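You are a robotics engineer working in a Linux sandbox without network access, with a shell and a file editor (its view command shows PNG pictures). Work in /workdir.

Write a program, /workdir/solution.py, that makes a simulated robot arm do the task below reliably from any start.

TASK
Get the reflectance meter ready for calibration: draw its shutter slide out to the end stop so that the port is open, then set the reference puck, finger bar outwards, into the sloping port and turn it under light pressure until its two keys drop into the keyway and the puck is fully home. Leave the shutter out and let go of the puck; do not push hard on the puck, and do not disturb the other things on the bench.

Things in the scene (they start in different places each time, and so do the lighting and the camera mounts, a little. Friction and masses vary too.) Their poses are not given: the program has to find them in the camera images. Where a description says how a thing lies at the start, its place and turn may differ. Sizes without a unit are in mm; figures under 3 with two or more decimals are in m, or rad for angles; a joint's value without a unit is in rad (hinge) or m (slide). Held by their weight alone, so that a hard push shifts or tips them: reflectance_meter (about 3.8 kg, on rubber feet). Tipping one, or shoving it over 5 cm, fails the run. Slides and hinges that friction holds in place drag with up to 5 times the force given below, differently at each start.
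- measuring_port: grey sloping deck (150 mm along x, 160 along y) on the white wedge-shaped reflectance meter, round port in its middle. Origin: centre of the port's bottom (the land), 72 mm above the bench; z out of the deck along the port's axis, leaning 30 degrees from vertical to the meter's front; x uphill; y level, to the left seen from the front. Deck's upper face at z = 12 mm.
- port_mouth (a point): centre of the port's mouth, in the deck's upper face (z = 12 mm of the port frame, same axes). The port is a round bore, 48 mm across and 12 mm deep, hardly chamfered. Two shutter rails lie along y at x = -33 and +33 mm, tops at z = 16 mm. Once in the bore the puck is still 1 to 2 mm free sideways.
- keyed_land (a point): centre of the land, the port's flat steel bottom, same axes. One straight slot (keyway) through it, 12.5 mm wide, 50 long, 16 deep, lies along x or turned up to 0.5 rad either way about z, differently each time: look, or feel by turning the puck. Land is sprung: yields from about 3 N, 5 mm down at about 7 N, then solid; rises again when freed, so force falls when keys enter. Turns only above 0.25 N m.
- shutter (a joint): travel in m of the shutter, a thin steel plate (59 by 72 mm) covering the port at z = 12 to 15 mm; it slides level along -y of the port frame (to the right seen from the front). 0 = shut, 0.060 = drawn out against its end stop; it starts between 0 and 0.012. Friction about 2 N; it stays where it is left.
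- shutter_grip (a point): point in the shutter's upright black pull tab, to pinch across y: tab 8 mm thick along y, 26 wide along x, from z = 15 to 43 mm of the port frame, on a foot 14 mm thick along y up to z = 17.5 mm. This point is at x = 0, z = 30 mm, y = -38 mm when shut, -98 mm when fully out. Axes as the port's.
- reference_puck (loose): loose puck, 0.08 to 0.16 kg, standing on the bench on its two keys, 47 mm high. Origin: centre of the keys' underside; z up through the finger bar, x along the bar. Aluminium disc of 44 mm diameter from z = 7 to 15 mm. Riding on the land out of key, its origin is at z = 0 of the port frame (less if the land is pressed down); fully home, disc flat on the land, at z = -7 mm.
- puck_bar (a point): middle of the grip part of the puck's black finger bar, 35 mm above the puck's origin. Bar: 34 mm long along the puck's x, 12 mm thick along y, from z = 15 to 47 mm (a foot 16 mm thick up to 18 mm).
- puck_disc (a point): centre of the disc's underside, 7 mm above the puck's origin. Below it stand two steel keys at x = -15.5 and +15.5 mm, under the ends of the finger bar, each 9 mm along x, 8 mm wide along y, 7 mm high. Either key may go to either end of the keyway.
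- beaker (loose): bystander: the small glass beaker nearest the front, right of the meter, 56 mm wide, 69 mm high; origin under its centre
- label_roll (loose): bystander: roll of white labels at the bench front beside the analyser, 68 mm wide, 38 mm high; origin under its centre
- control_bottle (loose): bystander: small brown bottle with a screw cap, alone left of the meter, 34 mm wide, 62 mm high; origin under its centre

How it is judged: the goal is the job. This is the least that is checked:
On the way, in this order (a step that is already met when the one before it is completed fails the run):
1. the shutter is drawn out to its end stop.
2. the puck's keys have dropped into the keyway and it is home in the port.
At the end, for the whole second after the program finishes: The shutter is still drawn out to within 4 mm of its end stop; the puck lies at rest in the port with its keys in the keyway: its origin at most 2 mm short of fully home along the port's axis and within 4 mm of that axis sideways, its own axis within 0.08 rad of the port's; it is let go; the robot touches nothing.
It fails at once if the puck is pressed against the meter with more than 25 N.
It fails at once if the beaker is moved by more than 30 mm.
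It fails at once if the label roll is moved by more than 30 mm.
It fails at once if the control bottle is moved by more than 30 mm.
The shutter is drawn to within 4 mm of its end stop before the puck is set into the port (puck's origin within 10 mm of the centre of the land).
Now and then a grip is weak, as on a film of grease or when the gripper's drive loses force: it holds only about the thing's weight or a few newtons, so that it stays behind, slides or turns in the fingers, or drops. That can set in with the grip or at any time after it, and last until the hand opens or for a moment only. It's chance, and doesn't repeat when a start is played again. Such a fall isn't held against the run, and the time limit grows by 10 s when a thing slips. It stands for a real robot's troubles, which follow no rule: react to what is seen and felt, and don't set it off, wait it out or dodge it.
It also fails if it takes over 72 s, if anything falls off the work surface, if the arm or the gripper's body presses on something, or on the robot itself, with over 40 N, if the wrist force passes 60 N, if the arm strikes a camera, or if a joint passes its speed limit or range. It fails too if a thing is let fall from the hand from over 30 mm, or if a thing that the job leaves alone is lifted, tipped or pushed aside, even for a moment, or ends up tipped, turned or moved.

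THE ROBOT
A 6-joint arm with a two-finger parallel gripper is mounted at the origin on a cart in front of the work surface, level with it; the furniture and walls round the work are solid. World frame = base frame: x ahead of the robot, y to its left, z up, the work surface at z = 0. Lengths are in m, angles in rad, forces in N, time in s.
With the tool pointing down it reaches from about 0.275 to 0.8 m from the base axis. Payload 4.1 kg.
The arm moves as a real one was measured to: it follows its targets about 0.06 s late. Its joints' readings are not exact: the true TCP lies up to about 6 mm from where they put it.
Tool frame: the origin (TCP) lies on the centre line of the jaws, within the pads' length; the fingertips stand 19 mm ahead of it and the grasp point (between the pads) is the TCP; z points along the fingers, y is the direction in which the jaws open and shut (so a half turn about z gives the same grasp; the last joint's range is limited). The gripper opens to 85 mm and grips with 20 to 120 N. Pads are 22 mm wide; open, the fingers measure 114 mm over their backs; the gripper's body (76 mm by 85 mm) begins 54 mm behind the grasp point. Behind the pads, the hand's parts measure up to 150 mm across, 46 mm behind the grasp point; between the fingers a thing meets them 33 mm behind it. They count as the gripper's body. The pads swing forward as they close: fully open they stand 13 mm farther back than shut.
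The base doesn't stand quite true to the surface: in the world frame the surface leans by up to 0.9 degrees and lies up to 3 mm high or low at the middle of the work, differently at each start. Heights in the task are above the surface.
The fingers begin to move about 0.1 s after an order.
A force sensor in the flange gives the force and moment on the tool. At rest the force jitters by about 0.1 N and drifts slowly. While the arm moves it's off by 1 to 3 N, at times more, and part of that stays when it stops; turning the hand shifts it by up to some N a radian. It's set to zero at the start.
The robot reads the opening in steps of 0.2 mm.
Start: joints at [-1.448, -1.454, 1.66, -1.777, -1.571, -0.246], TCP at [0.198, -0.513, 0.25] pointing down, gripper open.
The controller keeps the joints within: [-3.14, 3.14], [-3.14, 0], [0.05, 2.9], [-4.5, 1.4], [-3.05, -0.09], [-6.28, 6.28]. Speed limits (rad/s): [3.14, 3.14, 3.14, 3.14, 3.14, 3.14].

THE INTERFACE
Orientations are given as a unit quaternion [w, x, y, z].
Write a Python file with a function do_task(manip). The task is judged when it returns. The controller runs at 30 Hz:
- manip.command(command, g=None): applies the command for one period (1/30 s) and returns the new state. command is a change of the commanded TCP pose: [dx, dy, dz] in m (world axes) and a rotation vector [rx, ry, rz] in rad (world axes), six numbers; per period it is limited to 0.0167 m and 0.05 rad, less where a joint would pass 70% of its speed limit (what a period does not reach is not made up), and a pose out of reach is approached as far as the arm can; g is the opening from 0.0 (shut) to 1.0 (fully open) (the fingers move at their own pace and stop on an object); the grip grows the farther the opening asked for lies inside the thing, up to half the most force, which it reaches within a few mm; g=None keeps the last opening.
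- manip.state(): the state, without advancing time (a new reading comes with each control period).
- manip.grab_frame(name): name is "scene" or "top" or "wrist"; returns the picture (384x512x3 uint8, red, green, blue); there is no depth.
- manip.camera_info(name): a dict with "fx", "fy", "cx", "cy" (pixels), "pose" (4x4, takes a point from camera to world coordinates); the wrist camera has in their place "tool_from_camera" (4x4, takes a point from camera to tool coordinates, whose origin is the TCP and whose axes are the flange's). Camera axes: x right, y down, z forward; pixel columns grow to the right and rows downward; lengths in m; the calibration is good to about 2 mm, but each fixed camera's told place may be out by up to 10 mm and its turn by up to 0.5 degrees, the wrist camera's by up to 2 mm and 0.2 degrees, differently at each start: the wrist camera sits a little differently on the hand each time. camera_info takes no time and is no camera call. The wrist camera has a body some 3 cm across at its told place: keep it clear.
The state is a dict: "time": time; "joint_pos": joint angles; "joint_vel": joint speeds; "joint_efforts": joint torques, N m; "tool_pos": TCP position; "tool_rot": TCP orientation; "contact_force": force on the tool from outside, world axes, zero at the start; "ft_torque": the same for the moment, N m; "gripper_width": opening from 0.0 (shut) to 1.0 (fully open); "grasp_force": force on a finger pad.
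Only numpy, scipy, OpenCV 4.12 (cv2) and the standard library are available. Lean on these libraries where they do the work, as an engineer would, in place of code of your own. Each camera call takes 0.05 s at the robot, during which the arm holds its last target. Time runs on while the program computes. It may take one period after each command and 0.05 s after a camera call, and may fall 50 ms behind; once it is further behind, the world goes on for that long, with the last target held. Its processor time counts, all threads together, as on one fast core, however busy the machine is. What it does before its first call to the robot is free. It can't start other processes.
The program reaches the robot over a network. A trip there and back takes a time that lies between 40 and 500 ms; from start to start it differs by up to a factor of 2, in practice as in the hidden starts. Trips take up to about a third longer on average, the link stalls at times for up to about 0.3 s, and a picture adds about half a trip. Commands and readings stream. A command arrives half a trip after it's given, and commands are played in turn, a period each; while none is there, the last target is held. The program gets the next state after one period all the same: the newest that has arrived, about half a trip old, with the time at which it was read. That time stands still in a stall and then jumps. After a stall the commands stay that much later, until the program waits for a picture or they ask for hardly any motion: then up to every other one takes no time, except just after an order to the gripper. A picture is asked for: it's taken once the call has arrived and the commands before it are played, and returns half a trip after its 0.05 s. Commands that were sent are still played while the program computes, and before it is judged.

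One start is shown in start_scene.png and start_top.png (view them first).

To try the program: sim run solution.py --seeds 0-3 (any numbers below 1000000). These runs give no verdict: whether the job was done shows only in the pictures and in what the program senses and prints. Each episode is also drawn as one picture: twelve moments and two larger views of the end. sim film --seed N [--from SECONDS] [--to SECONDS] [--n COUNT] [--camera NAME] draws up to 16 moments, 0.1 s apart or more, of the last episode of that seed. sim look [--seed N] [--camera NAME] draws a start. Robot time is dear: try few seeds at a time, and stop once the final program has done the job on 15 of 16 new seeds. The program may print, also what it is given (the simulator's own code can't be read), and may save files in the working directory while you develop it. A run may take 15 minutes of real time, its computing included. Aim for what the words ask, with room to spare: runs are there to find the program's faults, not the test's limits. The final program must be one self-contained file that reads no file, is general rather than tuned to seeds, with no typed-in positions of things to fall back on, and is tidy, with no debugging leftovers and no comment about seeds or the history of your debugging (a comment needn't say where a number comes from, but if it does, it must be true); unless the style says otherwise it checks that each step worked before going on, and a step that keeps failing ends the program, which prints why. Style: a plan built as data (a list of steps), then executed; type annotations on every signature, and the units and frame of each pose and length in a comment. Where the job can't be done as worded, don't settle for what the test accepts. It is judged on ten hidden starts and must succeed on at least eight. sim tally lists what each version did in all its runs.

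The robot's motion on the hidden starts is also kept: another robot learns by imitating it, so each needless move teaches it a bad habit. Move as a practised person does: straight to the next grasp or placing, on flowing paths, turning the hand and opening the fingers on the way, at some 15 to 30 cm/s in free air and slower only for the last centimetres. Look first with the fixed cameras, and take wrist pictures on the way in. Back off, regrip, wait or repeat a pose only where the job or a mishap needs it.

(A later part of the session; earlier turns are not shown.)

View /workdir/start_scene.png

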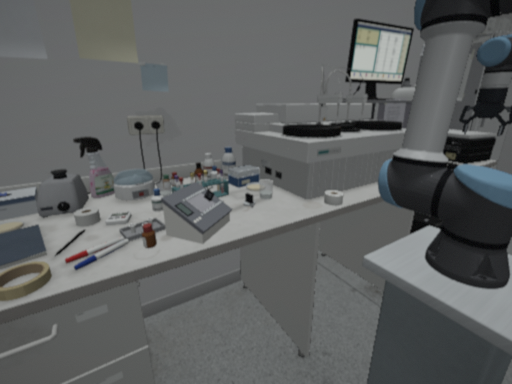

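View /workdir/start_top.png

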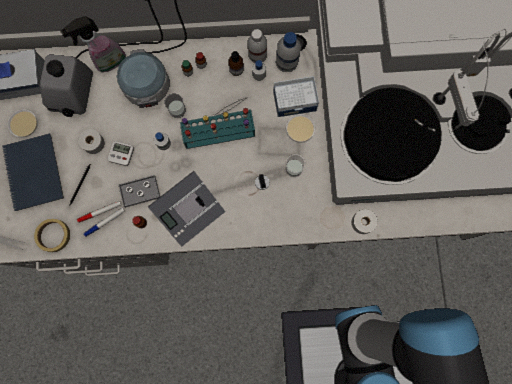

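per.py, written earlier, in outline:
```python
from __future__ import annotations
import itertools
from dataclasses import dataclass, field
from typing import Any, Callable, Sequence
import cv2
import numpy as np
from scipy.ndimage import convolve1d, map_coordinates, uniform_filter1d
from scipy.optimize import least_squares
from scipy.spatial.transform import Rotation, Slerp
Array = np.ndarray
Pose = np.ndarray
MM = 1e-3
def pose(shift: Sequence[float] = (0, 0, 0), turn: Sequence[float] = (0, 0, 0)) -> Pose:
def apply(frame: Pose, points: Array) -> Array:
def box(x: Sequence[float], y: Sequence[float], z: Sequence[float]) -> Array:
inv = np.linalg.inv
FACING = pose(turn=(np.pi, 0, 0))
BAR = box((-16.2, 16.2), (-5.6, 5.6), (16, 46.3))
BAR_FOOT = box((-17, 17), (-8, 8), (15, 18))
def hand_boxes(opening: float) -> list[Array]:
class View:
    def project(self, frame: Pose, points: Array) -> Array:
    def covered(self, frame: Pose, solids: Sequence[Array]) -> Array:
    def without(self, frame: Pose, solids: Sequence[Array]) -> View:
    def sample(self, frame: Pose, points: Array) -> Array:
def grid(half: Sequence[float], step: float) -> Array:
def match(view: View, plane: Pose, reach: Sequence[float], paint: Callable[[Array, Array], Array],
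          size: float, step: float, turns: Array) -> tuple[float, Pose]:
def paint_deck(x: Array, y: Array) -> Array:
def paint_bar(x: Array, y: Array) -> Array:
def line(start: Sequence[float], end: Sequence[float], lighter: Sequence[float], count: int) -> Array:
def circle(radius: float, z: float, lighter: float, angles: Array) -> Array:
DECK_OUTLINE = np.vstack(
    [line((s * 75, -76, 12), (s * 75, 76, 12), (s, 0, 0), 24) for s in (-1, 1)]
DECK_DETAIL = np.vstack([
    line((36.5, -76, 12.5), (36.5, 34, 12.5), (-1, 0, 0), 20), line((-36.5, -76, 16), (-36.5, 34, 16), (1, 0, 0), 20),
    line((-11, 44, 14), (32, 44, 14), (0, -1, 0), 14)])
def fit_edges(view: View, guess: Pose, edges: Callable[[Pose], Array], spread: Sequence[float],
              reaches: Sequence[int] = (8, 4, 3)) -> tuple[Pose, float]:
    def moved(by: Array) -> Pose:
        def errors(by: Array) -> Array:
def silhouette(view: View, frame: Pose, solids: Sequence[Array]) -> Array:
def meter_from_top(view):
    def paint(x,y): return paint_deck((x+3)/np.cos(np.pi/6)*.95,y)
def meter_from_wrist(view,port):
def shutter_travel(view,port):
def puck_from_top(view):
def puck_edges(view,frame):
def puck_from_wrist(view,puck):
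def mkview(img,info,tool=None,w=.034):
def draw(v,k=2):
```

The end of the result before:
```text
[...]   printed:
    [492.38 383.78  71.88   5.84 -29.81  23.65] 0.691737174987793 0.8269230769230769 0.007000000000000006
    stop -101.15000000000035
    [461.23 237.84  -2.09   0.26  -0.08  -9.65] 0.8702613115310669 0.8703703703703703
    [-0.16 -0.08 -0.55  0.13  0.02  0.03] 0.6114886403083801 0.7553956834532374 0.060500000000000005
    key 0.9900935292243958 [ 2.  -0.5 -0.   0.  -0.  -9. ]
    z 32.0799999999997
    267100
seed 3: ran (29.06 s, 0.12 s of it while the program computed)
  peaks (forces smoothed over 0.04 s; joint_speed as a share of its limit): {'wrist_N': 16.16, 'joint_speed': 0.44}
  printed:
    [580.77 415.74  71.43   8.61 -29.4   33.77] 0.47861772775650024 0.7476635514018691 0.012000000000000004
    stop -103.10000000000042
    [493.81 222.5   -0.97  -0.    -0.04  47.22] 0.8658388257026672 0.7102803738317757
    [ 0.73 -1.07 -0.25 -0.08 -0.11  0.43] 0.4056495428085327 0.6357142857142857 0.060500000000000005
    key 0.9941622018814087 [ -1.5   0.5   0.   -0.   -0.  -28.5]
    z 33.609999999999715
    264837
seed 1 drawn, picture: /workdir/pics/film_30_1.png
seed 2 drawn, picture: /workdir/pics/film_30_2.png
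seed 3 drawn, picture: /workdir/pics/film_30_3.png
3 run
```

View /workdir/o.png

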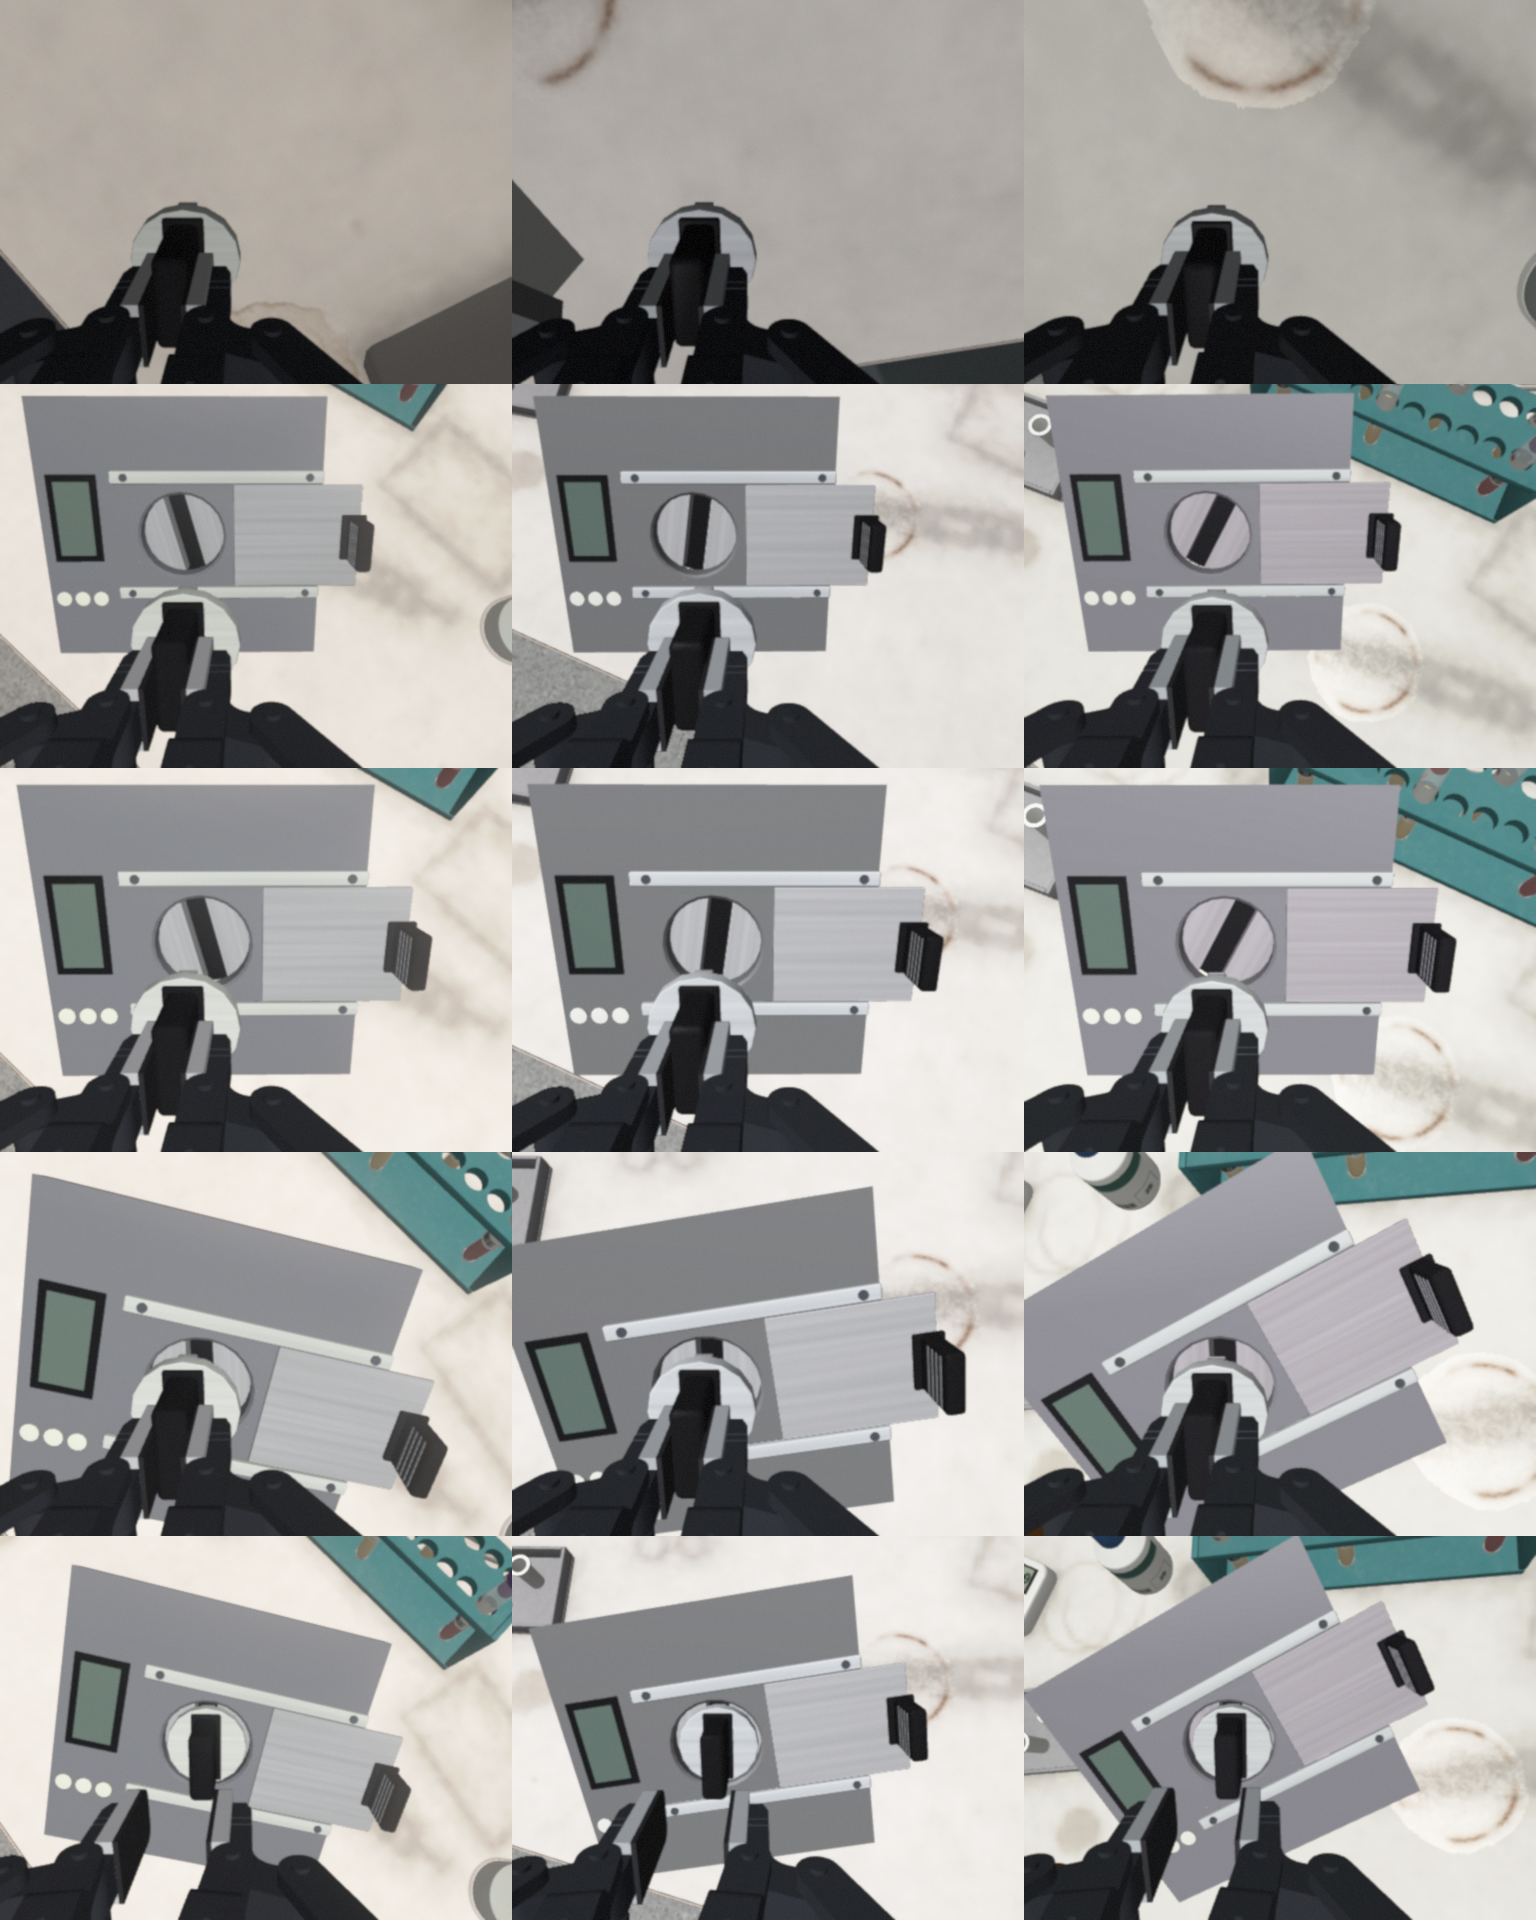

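```bash
cd /workdir; cat > t2.py <<'E'
from per import *
import pickle
np.set_printoptions(suppress=True,linewidth=200,precision=2)
for n in (298040,267100,264837):
    d=pickle.load(open(f'/workdir/d/f{n}.pkl','rb')); P=d['P']; M=d['marks']; print(n,M)
    def pr(a,b,k):
        for i in range(a,min(b,len(d['log'])),k):
            s,T=d['log'][i]; print(i,'%.2f'%s['time'],apply(inv(P),T[:3,3])*1e3,apply(inv(P),s['tool_pos'])*1e3,P[:3,:3].T@s['contact_force'],P[:3,:3].T@s['ft_torque'],'%.1f %.1f'%(s['gripper_width']*85,s['grasp_force']))
    if n!=264837: pr(M['close']-4,M['creep'],4); print(); pr(M['creep'],M['open']+14,4); print(); pr(M['grip']-4,M['grip']+80,5); print()
    pr(M['ins'],M['rel']+25,5)
E
python t2.py
```

View /workdir/pics/film_30_1.png

```text
298040 {'close': 135, 'pull': 155, 'creep': 185, 'open': 282, 'grip': 386, 'ins': 507, 'rel': 621}
131 4.78 [ -0.04 -42.06  42.75] [ -0.16 -42.06  46.78] [ 2.91  5.54 -0.1 ] [0.07 0.79 0.11] 29.7 0.0
135 4.92 [ -0.04 -42.06  42.5 ] [ -0.16 -42.03  42.77] [2.92 5.61 0.04] [0.06 0.8  0.09] 29.7 0.0
139 5.05 [ -0.04 -42.06  42.5 ] [ -0.09 -42.02  42.44] [2.92 5.6  0.61] [0.04 0.79 0.09] 29.7 0.0
143 5.18 [ -0.04 -42.06  42.5 ] [ -0.05 -42.04  42.49] [3.13 5.68 0.61] [0.04 0.8  0.11] 15.3 0.0
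147 5.32 [ -0.04 -42.06  42.5 ] [  0.05 -42.48  42.7 ] [1.6  2.14 4.95] [-0.6   1.22  0.1 ] 6.5 62.8
151 5.45 [ -0.04 -42.06  42.5 ] [  0.04 -42.53  42.7 ] [1.44 2.25 4.5 ] [-0.61  1.2   0.1 ] 6.5 62.8
155 5.77 [ -0.04 -42.08  42.5 ] [  0.01 -42.48  42.7 ] [1.46 2.48 4.53] [-0.61  1.21  0.12] 6.5 62.8
159 5.90 [ -0.04 -43.98  42.51] [  0.01 -42.56  42.72] [1.63 2.7  4.64] [-0.5   1.22  0.08] 6.5 62.8
163 6.03 [ -0.04 -51.53  42.53] [ -0.04 -43.45  42.53] [ 0.58 13.32  8.61] [2.31 1.44 0.1 ] 6.5 63.4
167 6.17 [ -0.03 -62.06  42.56] [ -0.03 -50.31  42.51] [-0.14 13.23  7.26] [2.29 1.58 0.1 ] 6.5 63.3
171 6.30 [ -0.02 -72.72  42.59] [ -0.15 -60.74  42.44] [-0.25 13.2   5.39] [2.28 1.65 0.11] 6.5 63.1
175 6.44 [ -0.02 -83.18  42.62] [ -0.25 -72.07  42.38] [ 0.08 13.24  4.18] [2.27 1.7  0.12] 6.5 62.9
179 6.57 [ -0.01 -90.36  42.64] [ -0.33 -81.81  42.34] [-0.37 13.51  3.22] [2.23 1.74 0.14] 6.5 62.7
183 6.70 [ -0.01 -92.04  42.65] [ -0.4  -89.25  42.3 ] [-1.31 12.56  3.31] [2.15 1.75 0.13] 6.5 62.6

185 6.77 [ -0.01 -92.21  42.65] [ -0.41 -90.78  42.29] [-0.68 12.52  2.79] [2.12 1.74 0.13] 6.5 62.6
189 6.90 [ -0.01 -92.81  42.65] [ -0.39 -91.38  42.32] [-0.47 13.06  2.41] [2.18 1.71 0.12] 6.5 62.6
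193 7.04 [ -0.01 -93.41  42.65] [ -0.42 -91.96  42.3 ] [-0.3  12.88  2.27] [2.17 1.72 0.11] 6.5 62.6
197 7.17 [ -0.01 -94.01  42.66] [ -0.41 -92.52  42.28] [-0.55 13.02  2.3 ] [2.15 1.74 0.12] 6.5 62.6
201 7.30 [ -0.01 -94.61  42.66] [ -0.43 -93.08  42.28] [-0.96 12.87  2.29] [2.16 1.75 0.12] 6.5 62.6
205 7.43 [ -0.01 -95.21  42.66] [ -0.42 -93.7   42.29] [-0.47 12.93  2.55] [2.16 1.75 0.11] 6.5 62.5
209 7.57 [ -0.01 -95.81  42.66] [ -0.45 -94.29  42.26] [-0.94 13.26  2.46] [2.17 1.74 0.11] 6.5 62.5
213 7.70 [ -0.01 -96.41  42.66] [ -0.42 -94.89  42.29] [-0.68 12.76  2.28] [2.18 1.75 0.12] 6.5 62.5
217 7.84 [ -0.01 -97.01  42.66] [ -0.43 -95.53  42.3 ] [-0.48 13.2   2.27] [2.17 1.76 0.11] 6.5 62.5
221 7.97 [ -0.01 -97.61  42.67] [ -0.45 -96.07  42.26] [-0.43 12.54  2.14] [2.17 1.77 0.12] 6.5 62.5
225 8.10 [ -0.01 -98.21  42.67] [ -0.44 -96.7   42.29] [-0.56 12.86  2.36] [2.17 1.77 0.12] 6.5 62.5
229 8.23 [ -0.01 -98.81  42.67] [ -0.47 -97.28  42.27] [-0.45 13.05  1.74] [2.18 1.77 0.14] 6.5 62.5
233 8.37 [ -0.01 -99.41  42.67] [ -0.48 -97.89  42.26] [-0.76 13.01  2.41] [2.17 1.78 0.12] 6.5 62.5
237 8.50 [  -0.01 -100.01   42.67] [ -0.45 -98.5   42.28] [-0.5  12.85  1.91] [2.16 1.77 0.12] 6.5 62.5
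241 8.63 [  -0.01 -100.61   42.68] [ -0.47 -99.06  42.27] [-0.74 13.28  2.06] [2.18 1.79 0.12] 6.5 62.5
245 8.77 [  -0.01 -101.21   42.68] [ -0.49 -99.68  42.25] [-0.69 12.86  1.81] [2.18 1.79 0.12] 6.5 62.5
249 8.90 [  -0.01 -101.81   42.68] [  -0.49 -100.27   42.25] [-0.78 13.16  1.93] [2.15 1.78 0.13] 6.5 62.4
253 9.03 [  -0.01 -102.41   42.68] [  -0.48 -100.86   42.25] [-0.94 14.02  1.63] [2.48 1.8  0.13] 6.5 62.4
257 9.17 [  -0.01 -103.01   42.68] [  -0.5  -101.06   42.16] [-1.39 17.86  3.23] [3.48 1.86 0.12] 6.5 62.7
261 9.30 [  -0.01 -103.16   42.68] [  -0.48 -101.28   42.09] [-0.85 21.27  3.68] [4.34 1.87 0.12] 6.5 62.8
265 9.43 [  -0.01 -103.16   42.68] [  -0.46 -101.34   42.06] [-0.97 21.52  3.88] [4.42 1.88 0.14] 6.5 62.8
269 9.57 [  -0.01 -103.15   42.68] [  -0.47 -101.33   42.06] [-1.14 21.31  4.04] [4.41 1.9  0.11] 6.5 62.8
273 9.70 [  -0.01 -102.85   42.68] [  -0.45 -101.29   42.06] [-1.09 21.45  4.03] [4.38 1.89 0.14] 6.5 62.8
277 9.83 [  -0.01 -102.3    42.68] [  -0.44 -101.13   42.1 ] [-1.01 19.62  3.63] [3.91 1.87 0.11] 6.5 62.7
281 9.97 [  -0.01 -102.16   42.68] [  -0.48 -100.94   42.15] [-1.45 16.49  2.86] [3.05 1.89 0.11] 6.5 62.6
285 10.10 [  -0.01 -102.16   42.68] [  -0.47 -100.91   42.19] [-1.24 16.2   2.38] [2.96 1.83 0.12] 6.5 62.6
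289 10.23 [  -0.01 -102.16   42.68] [  -0.11 -101.83   42.54] [3.15 5.46 0.69] [0.01 0.77 0.13] 16.1 0.0
293 10.37 [  -0.01 -102.16   42.68] [  -0.   -102.13   42.68] [2.72 5.89 0.06] [0.03 0.81 0.12] 29.7 0.0

382 13.71 [-174.15 -110.11   64.73] [-172.08 -110.08   68.48] [ 3.39  7.08 -2.41] [ 0.06 -0.02  0.09] 29.7 0.0
387 14.04 [-174.34 -110.11   64.39] [-174.36 -110.09   64.38] [ 3.82  6.95 -1.99] [ 0.07 -0.02  0.08] 29.7 0.0
392 14.21 [-174.34 -110.11   64.39] [-174.33 -110.13   64.4 ] [ 3.73  7.09 -2.09] [ 0.08 -0.02  0.09] 23.8 0.0
397 14.38 [-174.34 -110.11   64.39] [-174.26 -110.14   64.44] [ 4.23  7.32 -0.84] [0.12 0.01 0.08] 10.9 59.8
402 14.54 [-174.34 -110.11   64.39] [-174.27 -110.14   64.42] [ 4.3   7.22 -0.84] [0.12 0.01 0.07] 10.9 59.8
407 14.89 [-174.21 -110.11   64.61] [-174.25 -110.14   64.43] [ 4.13  7.16 -1.13] [0.13 0.   0.07] 10.9 59.8
412 15.06 [-169.7  -110.2    72.53] [-174.08 -110.03   65.08] [ 2.89  7.05 -3.7 ] [ 0.1  -0.01  0.07] 10.9 59.4
417 15.22 [-158.27 -110.44   92.63] [-168.41 -110.05   75.27] [ 2.12  6.98 -4.46] [ 0.1  -0.01  0.1 ] 10.9 59.4
422 15.39 [-145.9  -110.69  114.36] [-156.36 -110.41   96.11] [ 3.26  6.45 -2.98] [ 0.06 -0.01  0.1 ] 10.9 59.4
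427 15.55 [-133.54 -110.94  136.09] [-144.55 -110.7   116.83] [ 2.72  7.39 -3.03] [ 0.08 -0.    0.08] 10.9 59.4
432 15.72 [-120.62 -109.84  155.99] [-131.56 -110.94  139.62] [ 2.59  7.09 -3.71] [ 0.07 -0.01  0.11] 10.9 59.4
437 15.89 [-102.73  -96.48  159.41] [-117.87 -108.7   157.84] [ 2.57  6.11 -2.95] [-0.01  0.09  0.16] 10.9 59.4
442 16.06 [-81.03 -73.76 150.22] [-98.97 -93.05 158.1 ] [ 1.33  5.27 -2.66] [-0.02  0.21  0.12] 10.9 59.5
447 16.23 [-59.14 -50.6  140.44] [-77.43 -70.03 148.56] [ 2.41  6.98 -2.04] [0.04 0.42 0.13] 10.9 59.4
452 16.39 [-37.86 -28.07 130.92] [-55.57 -46.85 138.75] [ 3.44  5.98 -1.85] [0.01 0.65 0.1 ] 10.9 59.4
457 16.56 [-26.26 -15.79 125.74] [-35.26 -25.05 129.56] [ 1.77  6.18 -2.22] [0.14 0.83 0.09] 10.9 59.5
462 16.91 [-25.34 -14.81 125.31] [-25.46 -14.76 125.25] [ 2.07  5.44 -0.9 ] [0.04 0.99 0.1 ] 10.9 59.5

507 18.77 [ 0.   -0.   61.83] [-0.14  0.05 61.89] [ 1.89  6.37 -0.77] [0.04 0.95 0.12] 10.9 59.5
512 18.94 [-0.    0.   60.98] [-0.1   0.03 61.6 ] [ 1.86  6.2  -0.56] [0.03 0.95 0.1 ] 10.9 59.5
517 19.11 [ 0.   -0.   60.13] [-0.13  0.03 60.72] [ 1.58  6.28 -0.59] [0.03 0.97 0.13] 10.9 59.5
522 19.27 [ 0.    0.   59.28] [-0.15  0.05 59.9 ] [ 1.96  6.15 -0.71] [0.06 0.96 0.11] 10.9 59.5
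527 19.44 [-0.    0.   58.43] [-0.14  0.04 59.06] [ 2.01  6.31 -0.89] [0.05 0.99 0.11] 10.9 59.5
532 19.61 [ 0.   -0.   57.58] [-0.16  0.04 58.2 ] [ 1.87  6.44 -0.52] [0.05 0.96 0.12] 10.9 59.5
537 19.77 [-0.    0.   56.73] [-0.13  0.01 57.36] [ 1.66  6.23 -0.77] [0.05 0.94 0.11] 10.9 59.5
542 19.94 [ 0.    0.   55.88] [-0.15  0.06 56.5 ] [ 1.8   6.46 -0.67] [0.06 0.94 0.1 ] 10.9 59.5
547 20.11 [-0.   -0.   55.03] [-0.15  0.03 55.65] [ 1.82  6.63 -0.72] [0.07 0.95 0.1 ] 10.9 59.5
552 20.27 [ 0.   -0.   54.18] [-0.12  0.05 54.83] [ 2.04  6.76 -0.69] [0.04 0.95 0.13] 10.9 59.5
557 20.44 [-0.   -0.   53.33] [-0.15  0.07 53.94] [ 2.12  6.55 -1.07] [0.06 0.97 0.13] 10.9 59.5
562 20.61 [ 0.   -0.   52.48] [-0.17  0.03 53.1 ] [ 1.75  6.34 -0.58] [0.06 0.97 0.11] 10.9 59.5
567 20.77 [ 0.    0.   51.63] [-0.15  0.03 52.25] [ 1.93  6.5  -0.28] [0.06 0.93 0.14] 10.9 59.5
572 20.94 [-0.    0.   50.78] [-0.12  0.04 51.42] [ 1.82  6.5  -0.66] [0.04 0.96 0.12] 10.9 59.5
577 21.11 [-0.    0.   49.93] [-0.14  0.05 50.55] [ 1.84  6.34 -0.49] [0.06 0.97 0.12] 10.9 59.5
582 21.27 [-0.    0.   49.08] [-0.15  0.03 49.7 ] [ 2.18  6.55 -0.74] [0.07 0.95 0.11] 10.9 59.5
587 21.44 [ 0.    0.   48.23] [-0.14  0.02 48.86] [ 1.93  6.56 -0.49] [0.05 0.96 0.11] 10.9 59.5
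592 21.61 [ 0.    0.   47.38] [-0.15  0.02 48.  ] [ 2.1   6.56 -0.21] [0.05 0.95 0.12] 10.9 59.5
597 21.77 [-0.   -0.   46.53] [-0.15  0.03 47.16] [ 2.18  6.39 -0.65] [0.05 0.96 0.11] 10.9 59.5
602 21.94 [-0.    0.   45.68] [-0.14  0.03 46.31] [1.62 6.61 1.29] [0.1  1.03 0.13] 10.9 59.7
607 22.11 [ 0.   -0.   45.17] [-0.02 -0.09 45.63] [ 2.    3.91 -1.07] [-0.74  0.98  0.1 ] 10.9 59.4
612 22.27 [ 0.   -0.   45.17] [-0.11 -0.23 45.14] [1.8  4.16 0.22] [-0.56  1.05  0.1 ] 10.9 59.4
617 22.44 [ 0.   -0.   45.17] [-0.13 -0.22 45.14] [1.84 4.4  0.02] [-0.55  1.04  0.11] 10.9 59.4
622 22.79 [ 0.   -0.   45.17] [-0.13 -0.22 45.14] [1.84 4.4  0.06] [-0.56  1.04  0.11] 10.9 59.4
627 22.96 [ 0.   -0.   45.17] [-0.08 -0.14 45.15] [2.81 6.89 0.69] [0.06 0.8  0.11] 15.6 0.0
632 23.12 [ 0.   -0.   45.17] [-0.01 -0.   45.17] [2.61 6.79 0.61] [0.02 0.78 0.13] 25.5 0.0
637 23.29 [ 0.   -0.   47.58] [-0.02 -0.   45.23] [2.74 6.62 0.49] [0.05 0.8  0.12] 25.5 0.0
642 23.46 [ 0.  -0.  60.2] [-0.18  0.04 48.95] [ 2.66  6.84 -0.35] [0.03 0.8  0.14] 25.5 0.0
267100 {'close': 138, 'pull': 158, 'creep': 187, 'open': 271, 'grip': 378, 'ins': 498, 'rel': 689}
134 4.96 [  0.13 -44.82  43.06] [  0.04 -44.85  49.97] [-0.81  2.2   0.33] [0.   0.82 0.  ] 29.7 0.0
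138 5.09 [  0.13 -44.82  42.66] [  0.01 -44.85  43.76] [-0.2   1.88 -0.01] [-0.01  0.82  0.01] 29.7 0.0
142 5.22 [  0.13 -44.82  42.66] [  0.03 -44.85  42.58] [-0.24  2.18  0.83] [-0.02  0.82  0.01] 29.7 0.0
146 5.36 [  0.13 -44.82  42.66] [  0.12 -44.82  42.66] [-0.01  2.04  0.85] [ 0.    0.83 -0.01] 20.3 0.0
150 5.49 [  0.13 -44.82  42.66] [  0.2  -44.59  42.78] [-1.84  3.53  5.79] [0.57 1.3  0.04] 6.5 62.8
154 5.62 [  0.13 -44.82  42.66] [  0.18 -44.58  42.79] [-1.63  3.36  5.14] [0.58 1.24 0.03] 6.5 62.7
158 5.99 [  0.13 -44.84  42.66] [  0.17 -44.57  42.8 ] [-1.56  3.52  5.33] [0.6  1.22 0.03] 6.5 62.7
162 6.12 [  0.13 -46.75  42.66] [  0.15 -44.59  42.79] [-1.49  3.57  5.07] [0.63 1.22 0.03] 6.5 62.7
166 6.26 [  0.12 -54.29  42.68] [  0.14 -45.08  42.78] [-0.13  9.67  2.36] [2.3  0.86 0.01] 6.5 62.3
170 6.39 [  0.12 -64.82  42.7 ] [  0.07 -50.56  42.75] [-0.22 10.76 -0.2 ] [2.29 0.76 0.01] 6.5 62.1
174 6.53 [  0.11 -75.49  42.73] [ -0.01 -60.68  42.68] [ 0.2   9.59 -2.02] [2.27 0.72 0.02] 6.5 61.8
178 6.66 [  0.11 -85.51  42.75] [ -0.13 -71.42  42.61] [-0.33  9.89 -3.72] [2.28 0.68 0.01] 6.5 61.5
182 6.79 [  0.1  -91.04  42.76] [ -0.22 -81.84  42.55] [ 1.06 10.21 -5.97] [2.2  0.65 0.  ] 6.5 61.2
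186 6.92 [  0.1  -91.82  42.77] [ -0.34 -89.1   42.48] [ 0.98  9.69 -6.1 ] [2.15 0.63 0.  ] 6.5 61.1

187 6.97 [  0.1  -91.97  42.77] [ -0.34 -90.18  42.47] [ 0.56  9.68 -6.46] [2.13 0.6  0.04] 6.5 61.1
191 7.10 [  0.1  -92.57  42.77] [ -0.32 -91.02  42.47] [ 0.46 10.12 -6.48] [ 2.16  0.58 -0.  ] 6.5 61.0
195 7.22 [  0.1  -93.17  42.77] [ -0.35 -91.47  42.45] [ 0.52 10.19 -6.61] [ 2.15  0.56 -0.01] 6.5 61.0
199 7.36 [  0.1  -93.77  42.77] [ -0.37 -92.1   42.45] [ 0.59 10.38 -6.7 ] [ 2.14  0.58 -0.01] 6.5 61.0
203 7.49 [  0.1  -94.37  42.77] [ -0.35 -92.66  42.45] [ 0.69 10.3  -6.85] [2.15 0.56 0.  ] 6.5 61.0
207 7.62 [  0.1  -94.97  42.77] [ -0.36 -93.27  42.45] [ 0.48 10.25 -7.05] [2.14 0.56 0.02] 6.5 60.9
211 7.76 [  0.1  -95.57  42.77] [ -0.38 -93.86  42.44] [ 0.27 10.04 -7.25] [2.15 0.56 0.01] 6.5 60.9
215 7.90 [  0.1  -96.17  42.78] [ -0.38 -94.51  42.44] [ 0.11 10.15 -7.36] [2.16 0.56 0.01] 6.5 60.9
219 8.03 [  0.1  -96.77  42.78] [ -0.42 -95.05  42.42] [ 0.74  9.88 -7.34] [ 2.15  0.55 -0.  ] 6.5 60.9
223 8.17 [  0.1  -97.37  42.78] [ -0.4  -95.71  42.43] [ 0.71  9.8  -7.5 ] [2.14 0.56 0.01] 6.5 60.9
227 8.29 [  0.1  -97.97  42.78] [ -0.4  -96.28  42.43] [ 0.68 10.26 -7.69] [2.15 0.57 0.03] 6.5 60.9
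231 8.43 [  0.1  -98.57  42.78] [ -0.42 -96.86  42.41] [ 0.95  9.77 -7.73] [2.15 0.57 0.02] 6.5 60.9
235 8.56 [  0.1  -99.17  42.78] [ -0.4  -97.48  42.43] [ 0.65  9.8  -8.05] [2.15 0.53 0.02] 6.5 60.8
239 8.69 [  0.1  -99.77  42.78] [ -0.42 -98.07  42.41] [ 0.46  9.75 -7.98] [ 2.15  0.57 -0.  ] 6.5 60.8
243 8.82 [   0.1  -100.37   42.79] [ -0.46 -98.54  42.39] [ 1.06 11.83 -8.9 ] [ 2.75  0.47 -0.  ] 6.5 60.7
247 8.97 [   0.1  -100.97   42.79] [ -0.5  -98.72  42.36] [  1.62  16.05 -10.11] [ 3.79  0.29 -0.01] 6.5 60.6
251 9.09 [   0.1  -100.97   42.79] [ -0.51 -99.06  42.4 ] [ 0.11 17.4  -7.38] [ 4.17  0.69 -0.03] 6.5 60.9
255 9.22 [   0.1  -100.97   42.79] [ -0.56 -99.17  42.39] [ 0.   17.4  -7.44] [ 4.18  0.77 -0.05] 6.5 61.0
259 9.36 [   0.1  -100.94   42.79] [ -0.58 -99.15  42.38] [-0.   17.32 -7.21] [ 4.14  0.76 -0.04] 6.5 61.0
263 9.50 [   0.1  -100.52   42.79] [ -0.6  -99.15  42.36] [ 0.07 17.42 -7.27] [ 4.13  0.76 -0.03] 6.5 61.0
267 9.62 [   0.1  -100.03   42.78] [ -0.55 -99.05  42.41] [-0.63 15.06 -5.71] [ 3.57  0.89 -0.01] 6.5 61.0
271 9.77 [  0.1  -99.97  42.78] [ -0.52 -98.87  42.44] [-0.85 11.68 -5.19] [ 2.65  1.04 -0.02] 6.5 61.2
275 9.89 [  0.1  -99.97  42.78] [ -0.55 -98.82  42.41] [-1.2  11.43 -5.04] [ 2.56  1.07 -0.  ] 6.5 61.2
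279 10.03 [  0.1  -99.97  42.78] [ -0.11 -99.69  42.64] [0.27 2.58 1.05] [-0.04  0.82  0.01] 16.1 0.0
283 10.16 [  0.1  -99.97  42.83] [  0.08 -99.95  42.8 ] [-0.07  2.4   0.4 ] [-0.02  0.82 -0.02] 29.7 0.0

374 13.64 [ -92.02 -120.23   17.7 ] [ -88.61 -120.3    23.7 ] [ 0.91  0.97 -0.3 ] [-0.01  0.03  0.01] 29.7 0.0
379 14.04 [ -92.21 -120.23   17.36] [ -92.24 -120.23   17.37] [ 0.67  1.23 -0.43] [ 0.    0.02 -0.01] 29.7 0.0
384 14.21 [ -92.21 -120.23   17.36] [ -92.22 -120.23   17.37] [ 0.5   1.08 -0.38] [-0.02 -0.    0.01] 28.4 0.0
389 14.38 [ -92.21 -120.23   17.36] [ -92.04 -120.25   17.43] [1.82 1.05 1.72] [-0.02  0.02  0.01] 10.9 59.8
394 14.54 [ -92.21 -120.23   17.36] [ -91.99 -120.27   17.46] [1.45 1.24 1.57] [-0.02  0.02  0.02] 10.9 59.8
399 14.93 [ -92.09 -120.23   17.58] [ -92.04 -120.26   17.45] [1.67 1.11 1.18] [-0.01  0.02 -0.  ] 10.9 59.8
404 15.10 [ -87.54 -120.33   25.48] [ -92.07 -120.22   17.65] [-0.65  1.72 -1.7 ] [-0.02  0.03  0.02] 10.9 59.4
409 15.27 [ -75.99 -120.57   45.52] [ -88.23 -120.28   24.96] [-1.56  1.52 -2.37] [-0.    0.01  0.01] 10.9 59.4
414 15.43 [ -63.51 -120.84   67.18] [ -76.68 -120.58   44.63] [-0.3   1.32 -1.33] [-0.02  0.01 -0.01] 10.9 59.4
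419 15.59 [ -51.04 -121.1    88.84] [ -64.71 -120.8    65.3 ] [-0.28  1.18 -1.5 ] [-0.03  0.01  0.01] 10.9 59.4
424 15.77 [ -39.15 -119.78  109.35] [ -51.61 -121.09   88.02] [ 0.83  2.29 -1.29] [-0.01  0.01  0.01] 10.9 59.4
429 15.93 [ -32.6  -104.06  119.44] [ -39.45 -119.89  108.57] [ 1.17  0.43 -1.54] [-0.12 -0.02  0.06] 10.9 59.3
434 16.11 [-30.13 -77.35 121.56] [ -32.22 -103.86  119.34] [-0.94  1.32 -0.61] [-0.03  0.16  0.02] 10.9 59.3
439 16.27 [-27.85 -50.12 123.3 ] [-30.1  -76.97 121.54] [-0.51  1.24 -0.87] [ 0.07  0.46 -0.06] 10.9 59.3
444 16.43 [-25.74 -24.91 124.92] [-27.98 -51.04 123.17] [-0.6   2.   -0.89] [ 0.09  0.72 -0.02] 10.9 59.3
449 16.61 [-24.91 -14.9  125.56] [-26.08 -24.73 124.82] [-1.07  2.83 -0.83] [ 0.14  0.97 -0.02] 10.9 59.3
454 17.12 [-24.86 -14.55 125.42] [-25.09 -14.63 125.47] [-0.91  1.91 -0.69] [ 0.02  1.04 -0.01] 10.9 59.3

498 18.97 [ 0.   -0.   61.83] [-0.25 -0.02 61.83] [-0.48  2.36 -0.64] [-0.02  1.04 -0.01] 10.9 59.4
503 19.22 [ 0.   -0.   60.98] [-0.19 -0.04 61.89] [-0.79  2.18 -0.66] [0.01 1.02 0.01] 10.9 59.4
508 19.38 [ 0.    0.   60.13] [-0.17 -0.   61.27] [-0.66  2.23 -0.83] [-0.02  1.05  0.  ] 10.9 59.4
513 19.54 [ 0.    0.   59.28] [-0.21  0.01 60.41] [-0.56  2.32 -0.75] [-0.03  1.03 -0.01] 10.9 59.4
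518 19.70 [ 0.    0.   58.43] [-0.21  0.   59.58] [-0.87  2.03 -0.52] [-0.02  1.03 -0.02] 10.9 59.4
523 19.88 [ 0.    0.   57.58] [-0.22 -0.01 58.68] [-0.71  2.24 -0.51] [0.   1.03 0.  ] 10.9 59.4
528 20.04 [ 0.    0.   56.73] [-0.19 -0.02 57.85] [-0.71  2.1  -0.69] [-0.    1.03 -0.  ] 10.9 59.4
533 20.21 [ 0.   -0.   55.88] [-0.19 -0.02 57.01] [-0.92  2.2  -0.66] [0.01 1.03 0.02] 10.9 59.4
538 20.38 [ 0.   -0.   55.03] [-0.21  0.01 56.16] [-0.93  1.95 -0.94] [ 0.01  1.04 -0.02] 10.9 59.4
543 20.54 [ 0.    0.   54.18] [-0.19 -0.01 55.3 ] [-0.73  1.81 -0.95] [ 0.    1.03 -0.02] 10.9 59.4
548 20.71 [ 0.    0.   53.33] [-0.2  -0.01 54.45] [-0.52  1.99 -0.82] [-0.01  1.04 -0.  ] 10.9 59.4
553 20.88 [ 0.    0.   52.48] [-0.21 -0.02 53.6 ] [-0.7   1.93 -0.55] [-0.    1.04 -0.01] 10.9 59.4
558 21.04 [ 0.    0.   51.63] [-0.19 -0.01 52.75] [-0.45  2.46 -0.52] [-0.    1.02  0.01] 10.9 59.4
563 21.22 [ 0.    0.   50.78] [-0.2  -0.02 51.86] [-0.62  2.59 -0.47] [-0.    1.05 -0.02] 10.9 59.4
568 21.38 [ 0.    0.   49.93] [-0.2  -0.04 51.05] [-0.58  2.34 -0.7 ] [-0.01  1.04  0.01] 10.9 59.4
573 21.54 [ 0.    0.   49.08] [-0.22 -0.01 50.2 ] [-0.48  2.15 -0.64] [-0.01  1.05 -0.01] 10.9 59.4
578 21.72 [ 0.    0.   48.23] [-0.21 -0.02 49.3 ] [-0.57  1.78  0.08] [0.01 1.03 0.01] 10.9 59.4
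583 21.88 [ 0.   -0.   47.38] [-0.21 -0.01 48.5 ] [-0.41  1.36 -0.31] [-0.01  1.03 -0.  ] 10.9 59.4
588 22.04 [ 0.   -0.   46.53] [-0.19 -0.   47.66] [-0.83  1.59 -0.63] [-0.01  1.04  0.  ] 10.9 59.4
593 22.22 [ 0.    0.   45.68] [-0.23 -0.01 46.75] [-0.24  1.88 -0.54] [-0.01  1.05  0.01] 10.9 59.4
598 22.38 [ 0.   -0.   44.83] [-0.23 -0.01 45.93] [-0.54  1.61 -0.42] [-0.02  1.03  0.01] 10.9 59.4
603 22.54 [ 0.    0.   43.98] [-0.19 -0.03 45.11] [-0.91  1.45 -0.29] [-0.01  1.03 -0.  ] 10.9 59.4
608 22.71 [ 0.    0.   43.13] [-0.23 -0.02 44.24] [-0.78  1.86 -0.18] [-0.02  1.04 -0.  ] 10.9 59.4
613 22.88 [ 0.    0.   42.28] [-0.2  -0.   43.41] [-0.76  2.13 -0.42] [-0.02  1.04 -0.03] 10.9 59.4
618 23.05 [ 0.    0.   41.43] [-0.22 -0.01 42.5 ] [-0.8   2.09 -0.1 ] [-0.01  1.04 -0.01] 10.9 59.4
623 23.21 [ 0.   -0.   40.58] [-0.21  0.01 41.69] [-0.52  2.02 -0.27] [-0.02  1.02  0.01] 10.9 59.4
628 23.38 [ 0.    0.   39.73] [-0.21  0.   40.84] [-0.46  2.24 -0.1 ] [ 0.01  1.04 -0.  ] 10.9 59.4
633 23.54 [ 0.   -0.   38.88] [-0.23  0.   39.99] [-0.66  1.99 -0.06] [ 0.    1.05 -0.01] 10.9 59.4
638 23.71 [ 0.    0.   38.03] [-0.21  0.01 39.16] [-0.85  2.1  -0.22] [-0.01  1.04 -0.  ] 10.9 59.4
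643 23.88 [ 0.    0.   37.18] [-0.21 -0.01 38.3 ] [-0.59  1.78  0.06] [-0.01  1.05 -0.02] 10.9 59.4
648 24.04 [ 0.    0.   36.33] [-0.2  -0.01 37.46] [-0.73  2.05 -0.16] [-0.02  1.04 -0.  ] 10.9 59.4
653 24.21 [ 0.    0.   35.48] [-0.21 -0.01 36.59] [-0.33  1.98 -0.21] [-0.    1.03  0.02] 10.9 59.4
658 24.38 [ 0.    0.   34.63] [-0.22 -0.02 35.74] [-0.71  1.6   0.9 ] [-0.01  1.11  0.01] 10.9 59.5
663 24.54 [ 0.    0.   33.78] [-0.06  0.01 35.05] [-1.07  1.59  3.76] [-0.01  1.21 -0.02] 10.9 59.9
668 24.72 [ 0.    0.   32.93] [-0.03  0.02 34.19] [-1.51  1.4   4.13] [-0.01  1.22  0.01] 10.9 60.0
673 24.88 [ 0.    0.   32.08] [-0.02  0.02 33.39] [-1.31  1.44  4.98] [ 0.01  1.27 -0.02] 10.9 60.0
678 25.05 [ 0.    0.   32.08] [ 0.01  0.03 32.54] [-1.91  1.48  5.26] [ 0.01  1.28 -0.01] 10.9 60.1
683 25.21 [ 0.    0.   32.08] [ 0.01  0.04 32.21] [-1.75  1.54  5.66] [0.02 1.29 0.02] 10.9 60.2
688 25.38 [ 0.    0.   32.08] [ 0.    0.03 32.22] [-1.8   1.58  5.36] [ 0.    1.31 -0.  ] 10.9 60.2
693 25.78 [ 0.    0.   32.08] [ 0.01  0.05 32.22] [-1.62  1.66  5.4 ] [-0.03  1.32 -0.01] 10.9 60.2
698 25.93 [ 0.    0.   32.08] [ 0.03 -0.   32.14] [0.23 1.67 0.81] [ 0.    0.83 -0.01] 24.7 0.0
703 26.11 [ 0.   -0.   32.62] [-0.01 -0.01 32.1 ] [0.06 1.74 0.82] [-0.02  0.85  0.  ] 25.5 0.0
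708 26.27 [ 0.   -0.   40.95] [-0.08 -0.   32.62] [-0.24  1.88  0.42] [-0.01  0.81 -0.01] 25.5 0.0
713 26.44 [ 0.    0.   57.08] [-0.18 -0.03 40.42] [ 0.4   1.72 -0.04] [-0.01  0.82  0.01] 25.5 0.0
264837 {'close': 145, 'pull': 165, 'creep': 192, 'open': 289, 'grip': 393, 'ins': 515, 'rel': 697}
515 19.75 [ 0.   -0.   61.83] [-0.18  0.04 61.87] [-1.85  0.91 -0.3 ] [ 0.02  1.   -0.01] 10.7 59.7
520 19.92 [ 0.    0.   60.98] [-0.13  0.02 61.78] [-2.01  0.89 -0.12] [0.05 1.01 0.01] 10.7 59.7
525 20.08 [ 0.   -0.   60.13] [-0.14  0.02 60.98] [-1.81  1.23 -0.2 ] [ 0.03  0.98 -0.  ] 10.7 59.7
530 20.24 [ 0.   -0.   59.28] [-0.16  0.04 60.15] [-2.15  1.15 -0.31] [ 0.02  1.   -0.03] 10.7 59.7
535 20.42 [-0.    0.   58.43] [-0.17  0.03 59.25] [-2.25  1.05 -0.5 ] [ 0.03  1.   -0.01] 10.7 59.7
540 20.58 [-0.   -0.   57.58] [-0.16  0.02 58.42] [-1.76  0.94 -0.36] [ 0.04  0.99 -0.01] 10.7 59.7
545 20.74 [ 0.   -0.   56.73] [-0.15  0.01 57.61] [-2.29  1.14 -0.03] [ 0.05  0.99 -0.01] 10.7 59.7
550 20.91 [ 0.   -0.   55.88] [-0.15  0.04 56.76] [-1.85  0.84 -0.46] [ 0.03  1.   -0.02] 10.7 59.7
555 21.08 [ 0.   -0.   55.03] [-0.15  0.01 55.84] [-1.96  1.1  -0.19] [ 0.05  1.   -0.01] 10.7 59.7
560 21.24 [ 0.   -0.   54.18] [-0.14  0.02 55.07] [-1.72  1.24 -0.04] [ 0.04  0.99 -0.01] 10.7 59.7
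565 21.42 [ 0.   -0.   53.33] [-0.15  0.02 54.15] [-1.69  0.79 -0.17] [ 0.04  0.98 -0.  ] 10.7 59.7
570 21.57 [ 0.   -0.   52.48] [-0.19  0.02 53.33] [-1.79  1.07 -0.22] [0.02 0.98 0.  ] 10.7 59.7
575 21.75 [ 0.   -0.   51.63] [-0.14  0.   52.47] [-1.69  1.07 -0.03] [ 0.03  0.98 -0.  ] 10.7 59.7
580 21.92 [ 0.   -0.   50.78] [-0.15  0.03 51.61] [-1.74  0.78 -0.19] [ 0.02  0.98 -0.01] 10.7 59.7
585 22.08 [ 0.    0.   49.93] [-0.18  0.01 50.75] [-1.87  0.86 -0.41] [ 0.03  1.   -0.01] 10.7 59.7
590 22.23 [ 0.   -0.   49.08] [-0.14  0.03 50.01] [-1.72  0.85 -0.09] [0.06 0.98 0.01] 10.7 59.7
595 22.42 [ 0.   -0.   48.23] [-0.15  0.01 49.06] [-1.7   1.05  0.06] [ 0.02  0.97 -0.02] 10.7 59.7
600 22.58 [-0.   -0.   47.38] [-0.12  0.02 48.22] [-1.71  0.81 -0.09] [0.04 0.97 0.  ] 10.7 59.7
605 22.75 [ 0.   -0.   46.53] [-0.16  0.02 47.35] [-1.42  0.87 -0.27] [ 0.02  0.97 -0.01] 10.7 59.7
610 22.92 [ 0.   -0.   45.68] [-0.14  0.02 46.52] [-1.41  1.04 -0.14] [0.02 0.94 0.01] 10.7 59.7
615 23.08 [-0.    0.   44.83] [-0.16 -0.02 45.66] [-1.37  0.79 -0.39] [ 0.02  0.94 -0.02] 10.7 59.7
620 23.25 [-0.   -0.   43.98] [-0.13 -0.02 44.84] [-1.29  0.99 -0.44] [0.03 0.95 0.  ] 10.7 59.7
625 23.41 [ 0.   -0.   43.13] [-0.13  0.02 44.02] [-1.55  0.63 -0.43] [ 0.    0.93 -0.01] 10.7 59.7
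630 23.57 [ 0.    0.   42.28] [-0.1  -0.01 43.19] [-1.56  0.78 -0.6 ] [ 0.01  0.93 -0.02] 10.7 59.7
635 23.75 [ 0.    0.   41.43] [-0.13 -0.   42.27] [-1.37  0.93 -0.4 ] [-0.    0.91 -0.01] 10.7 59.7
640 23.91 [ 0.   -0.   40.58] [-0.11  0.02 41.48] [-1.25  1.04 -0.19] [-0.01  0.92 -0.01] 10.7 59.7
645 24.08 [ 0.   -0.   39.73] [-0.12  0.01 40.58] [-1.06  0.88 -0.34] [-0.04  0.9   0.  ] 10.7 59.7
650 24.25 [ 0.   -0.   38.88] [-0.1  -0.   39.75] [-1.39  1.03 -0.2 ] [-0.01  0.89  0.01] 10.7 59.7
655 24.42 [ 0.   -0.   38.03] [-0.12 -0.01 38.88] [-1.49  1.03 -0.27] [-0.03  0.92 -0.  ] 10.7 59.7
660 24.58 [ 0.   -0.   37.18] [-0.09 -0.01 38.05] [-1.65  0.74  1.7 ] [-0.02  0.99 -0.01] 10.7 60.0
665 24.75 [-0.   -0.   36.33] [ 0.02 -0.   37.34] [-2.38  0.82  3.62] [ 0.07  1.17 -0.01] 10.7 60.2
670 24.91 [ 0.   -0.   35.48] [ 0.05 -0.01 36.57] [-2.48  0.82  3.96] [0.07 1.19 0.  ] 10.7 60.3
675 25.08 [ 0.   -0.   34.63] [ 0.14 -0.02 35.74] [-2.54  1.19  4.66] [0.09 1.22 0.01] 10.7 60.4
680 25.25 [-0.   -0.   33.78] [ 0.12  0.01 34.9 ] [-2.3   1.04  5.08] [0.1  1.29 0.01] 10.7 60.5
685 25.42 [ 0.   -0.   33.61] [ 0.17 -0.02 34.09] [-2.68  1.05  5.96] [0.12 1.28 0.02] 10.7 60.6
690 25.58 [ 0.   -0.   33.61] [ 0.16 -0.   33.85] [-2.84  1.02  6.06] [0.15 1.29 0.01] 10.7 60.6
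695 25.75 [ 0.   -0.   33.61] [ 0.17  0.04 33.86] [-2.74  1.15  6.01] [ 0.17  1.3  -0.  ] 10.7 60.6
700 26.15 [ 0.   -0.   33.61] [ 0.2   0.01 33.88] [-2.63  1.18  6.07] [0.17 1.28 0.01] 10.7 60.6
705 26.32 [ 0.   -0.   33.61] [ 0.07  0.03 33.73] [-1.16  1.02  0.51] [0.03 0.85 0.  ] 19.0 0.0
710 26.48 [ 0.   -0.   33.78] [-0.   -0.01 33.62] [-1.17  0.96  0.44] [0.04 0.84 0.01] 25.5 0.0
715 26.66 [-0.    0.   39.86] [-0.02  0.01 33.76] [-1.04  1.15  0.4 ] [ 0.03  0.83 -0.01] 25.5 0.0
720 26.82 [ 0.   -0.   55.28] [-0.23 -0.02 38.85] [-0.93  0.67 -0.22] [ 0.04  0.86 -0.  ] 25.5 0.0
```

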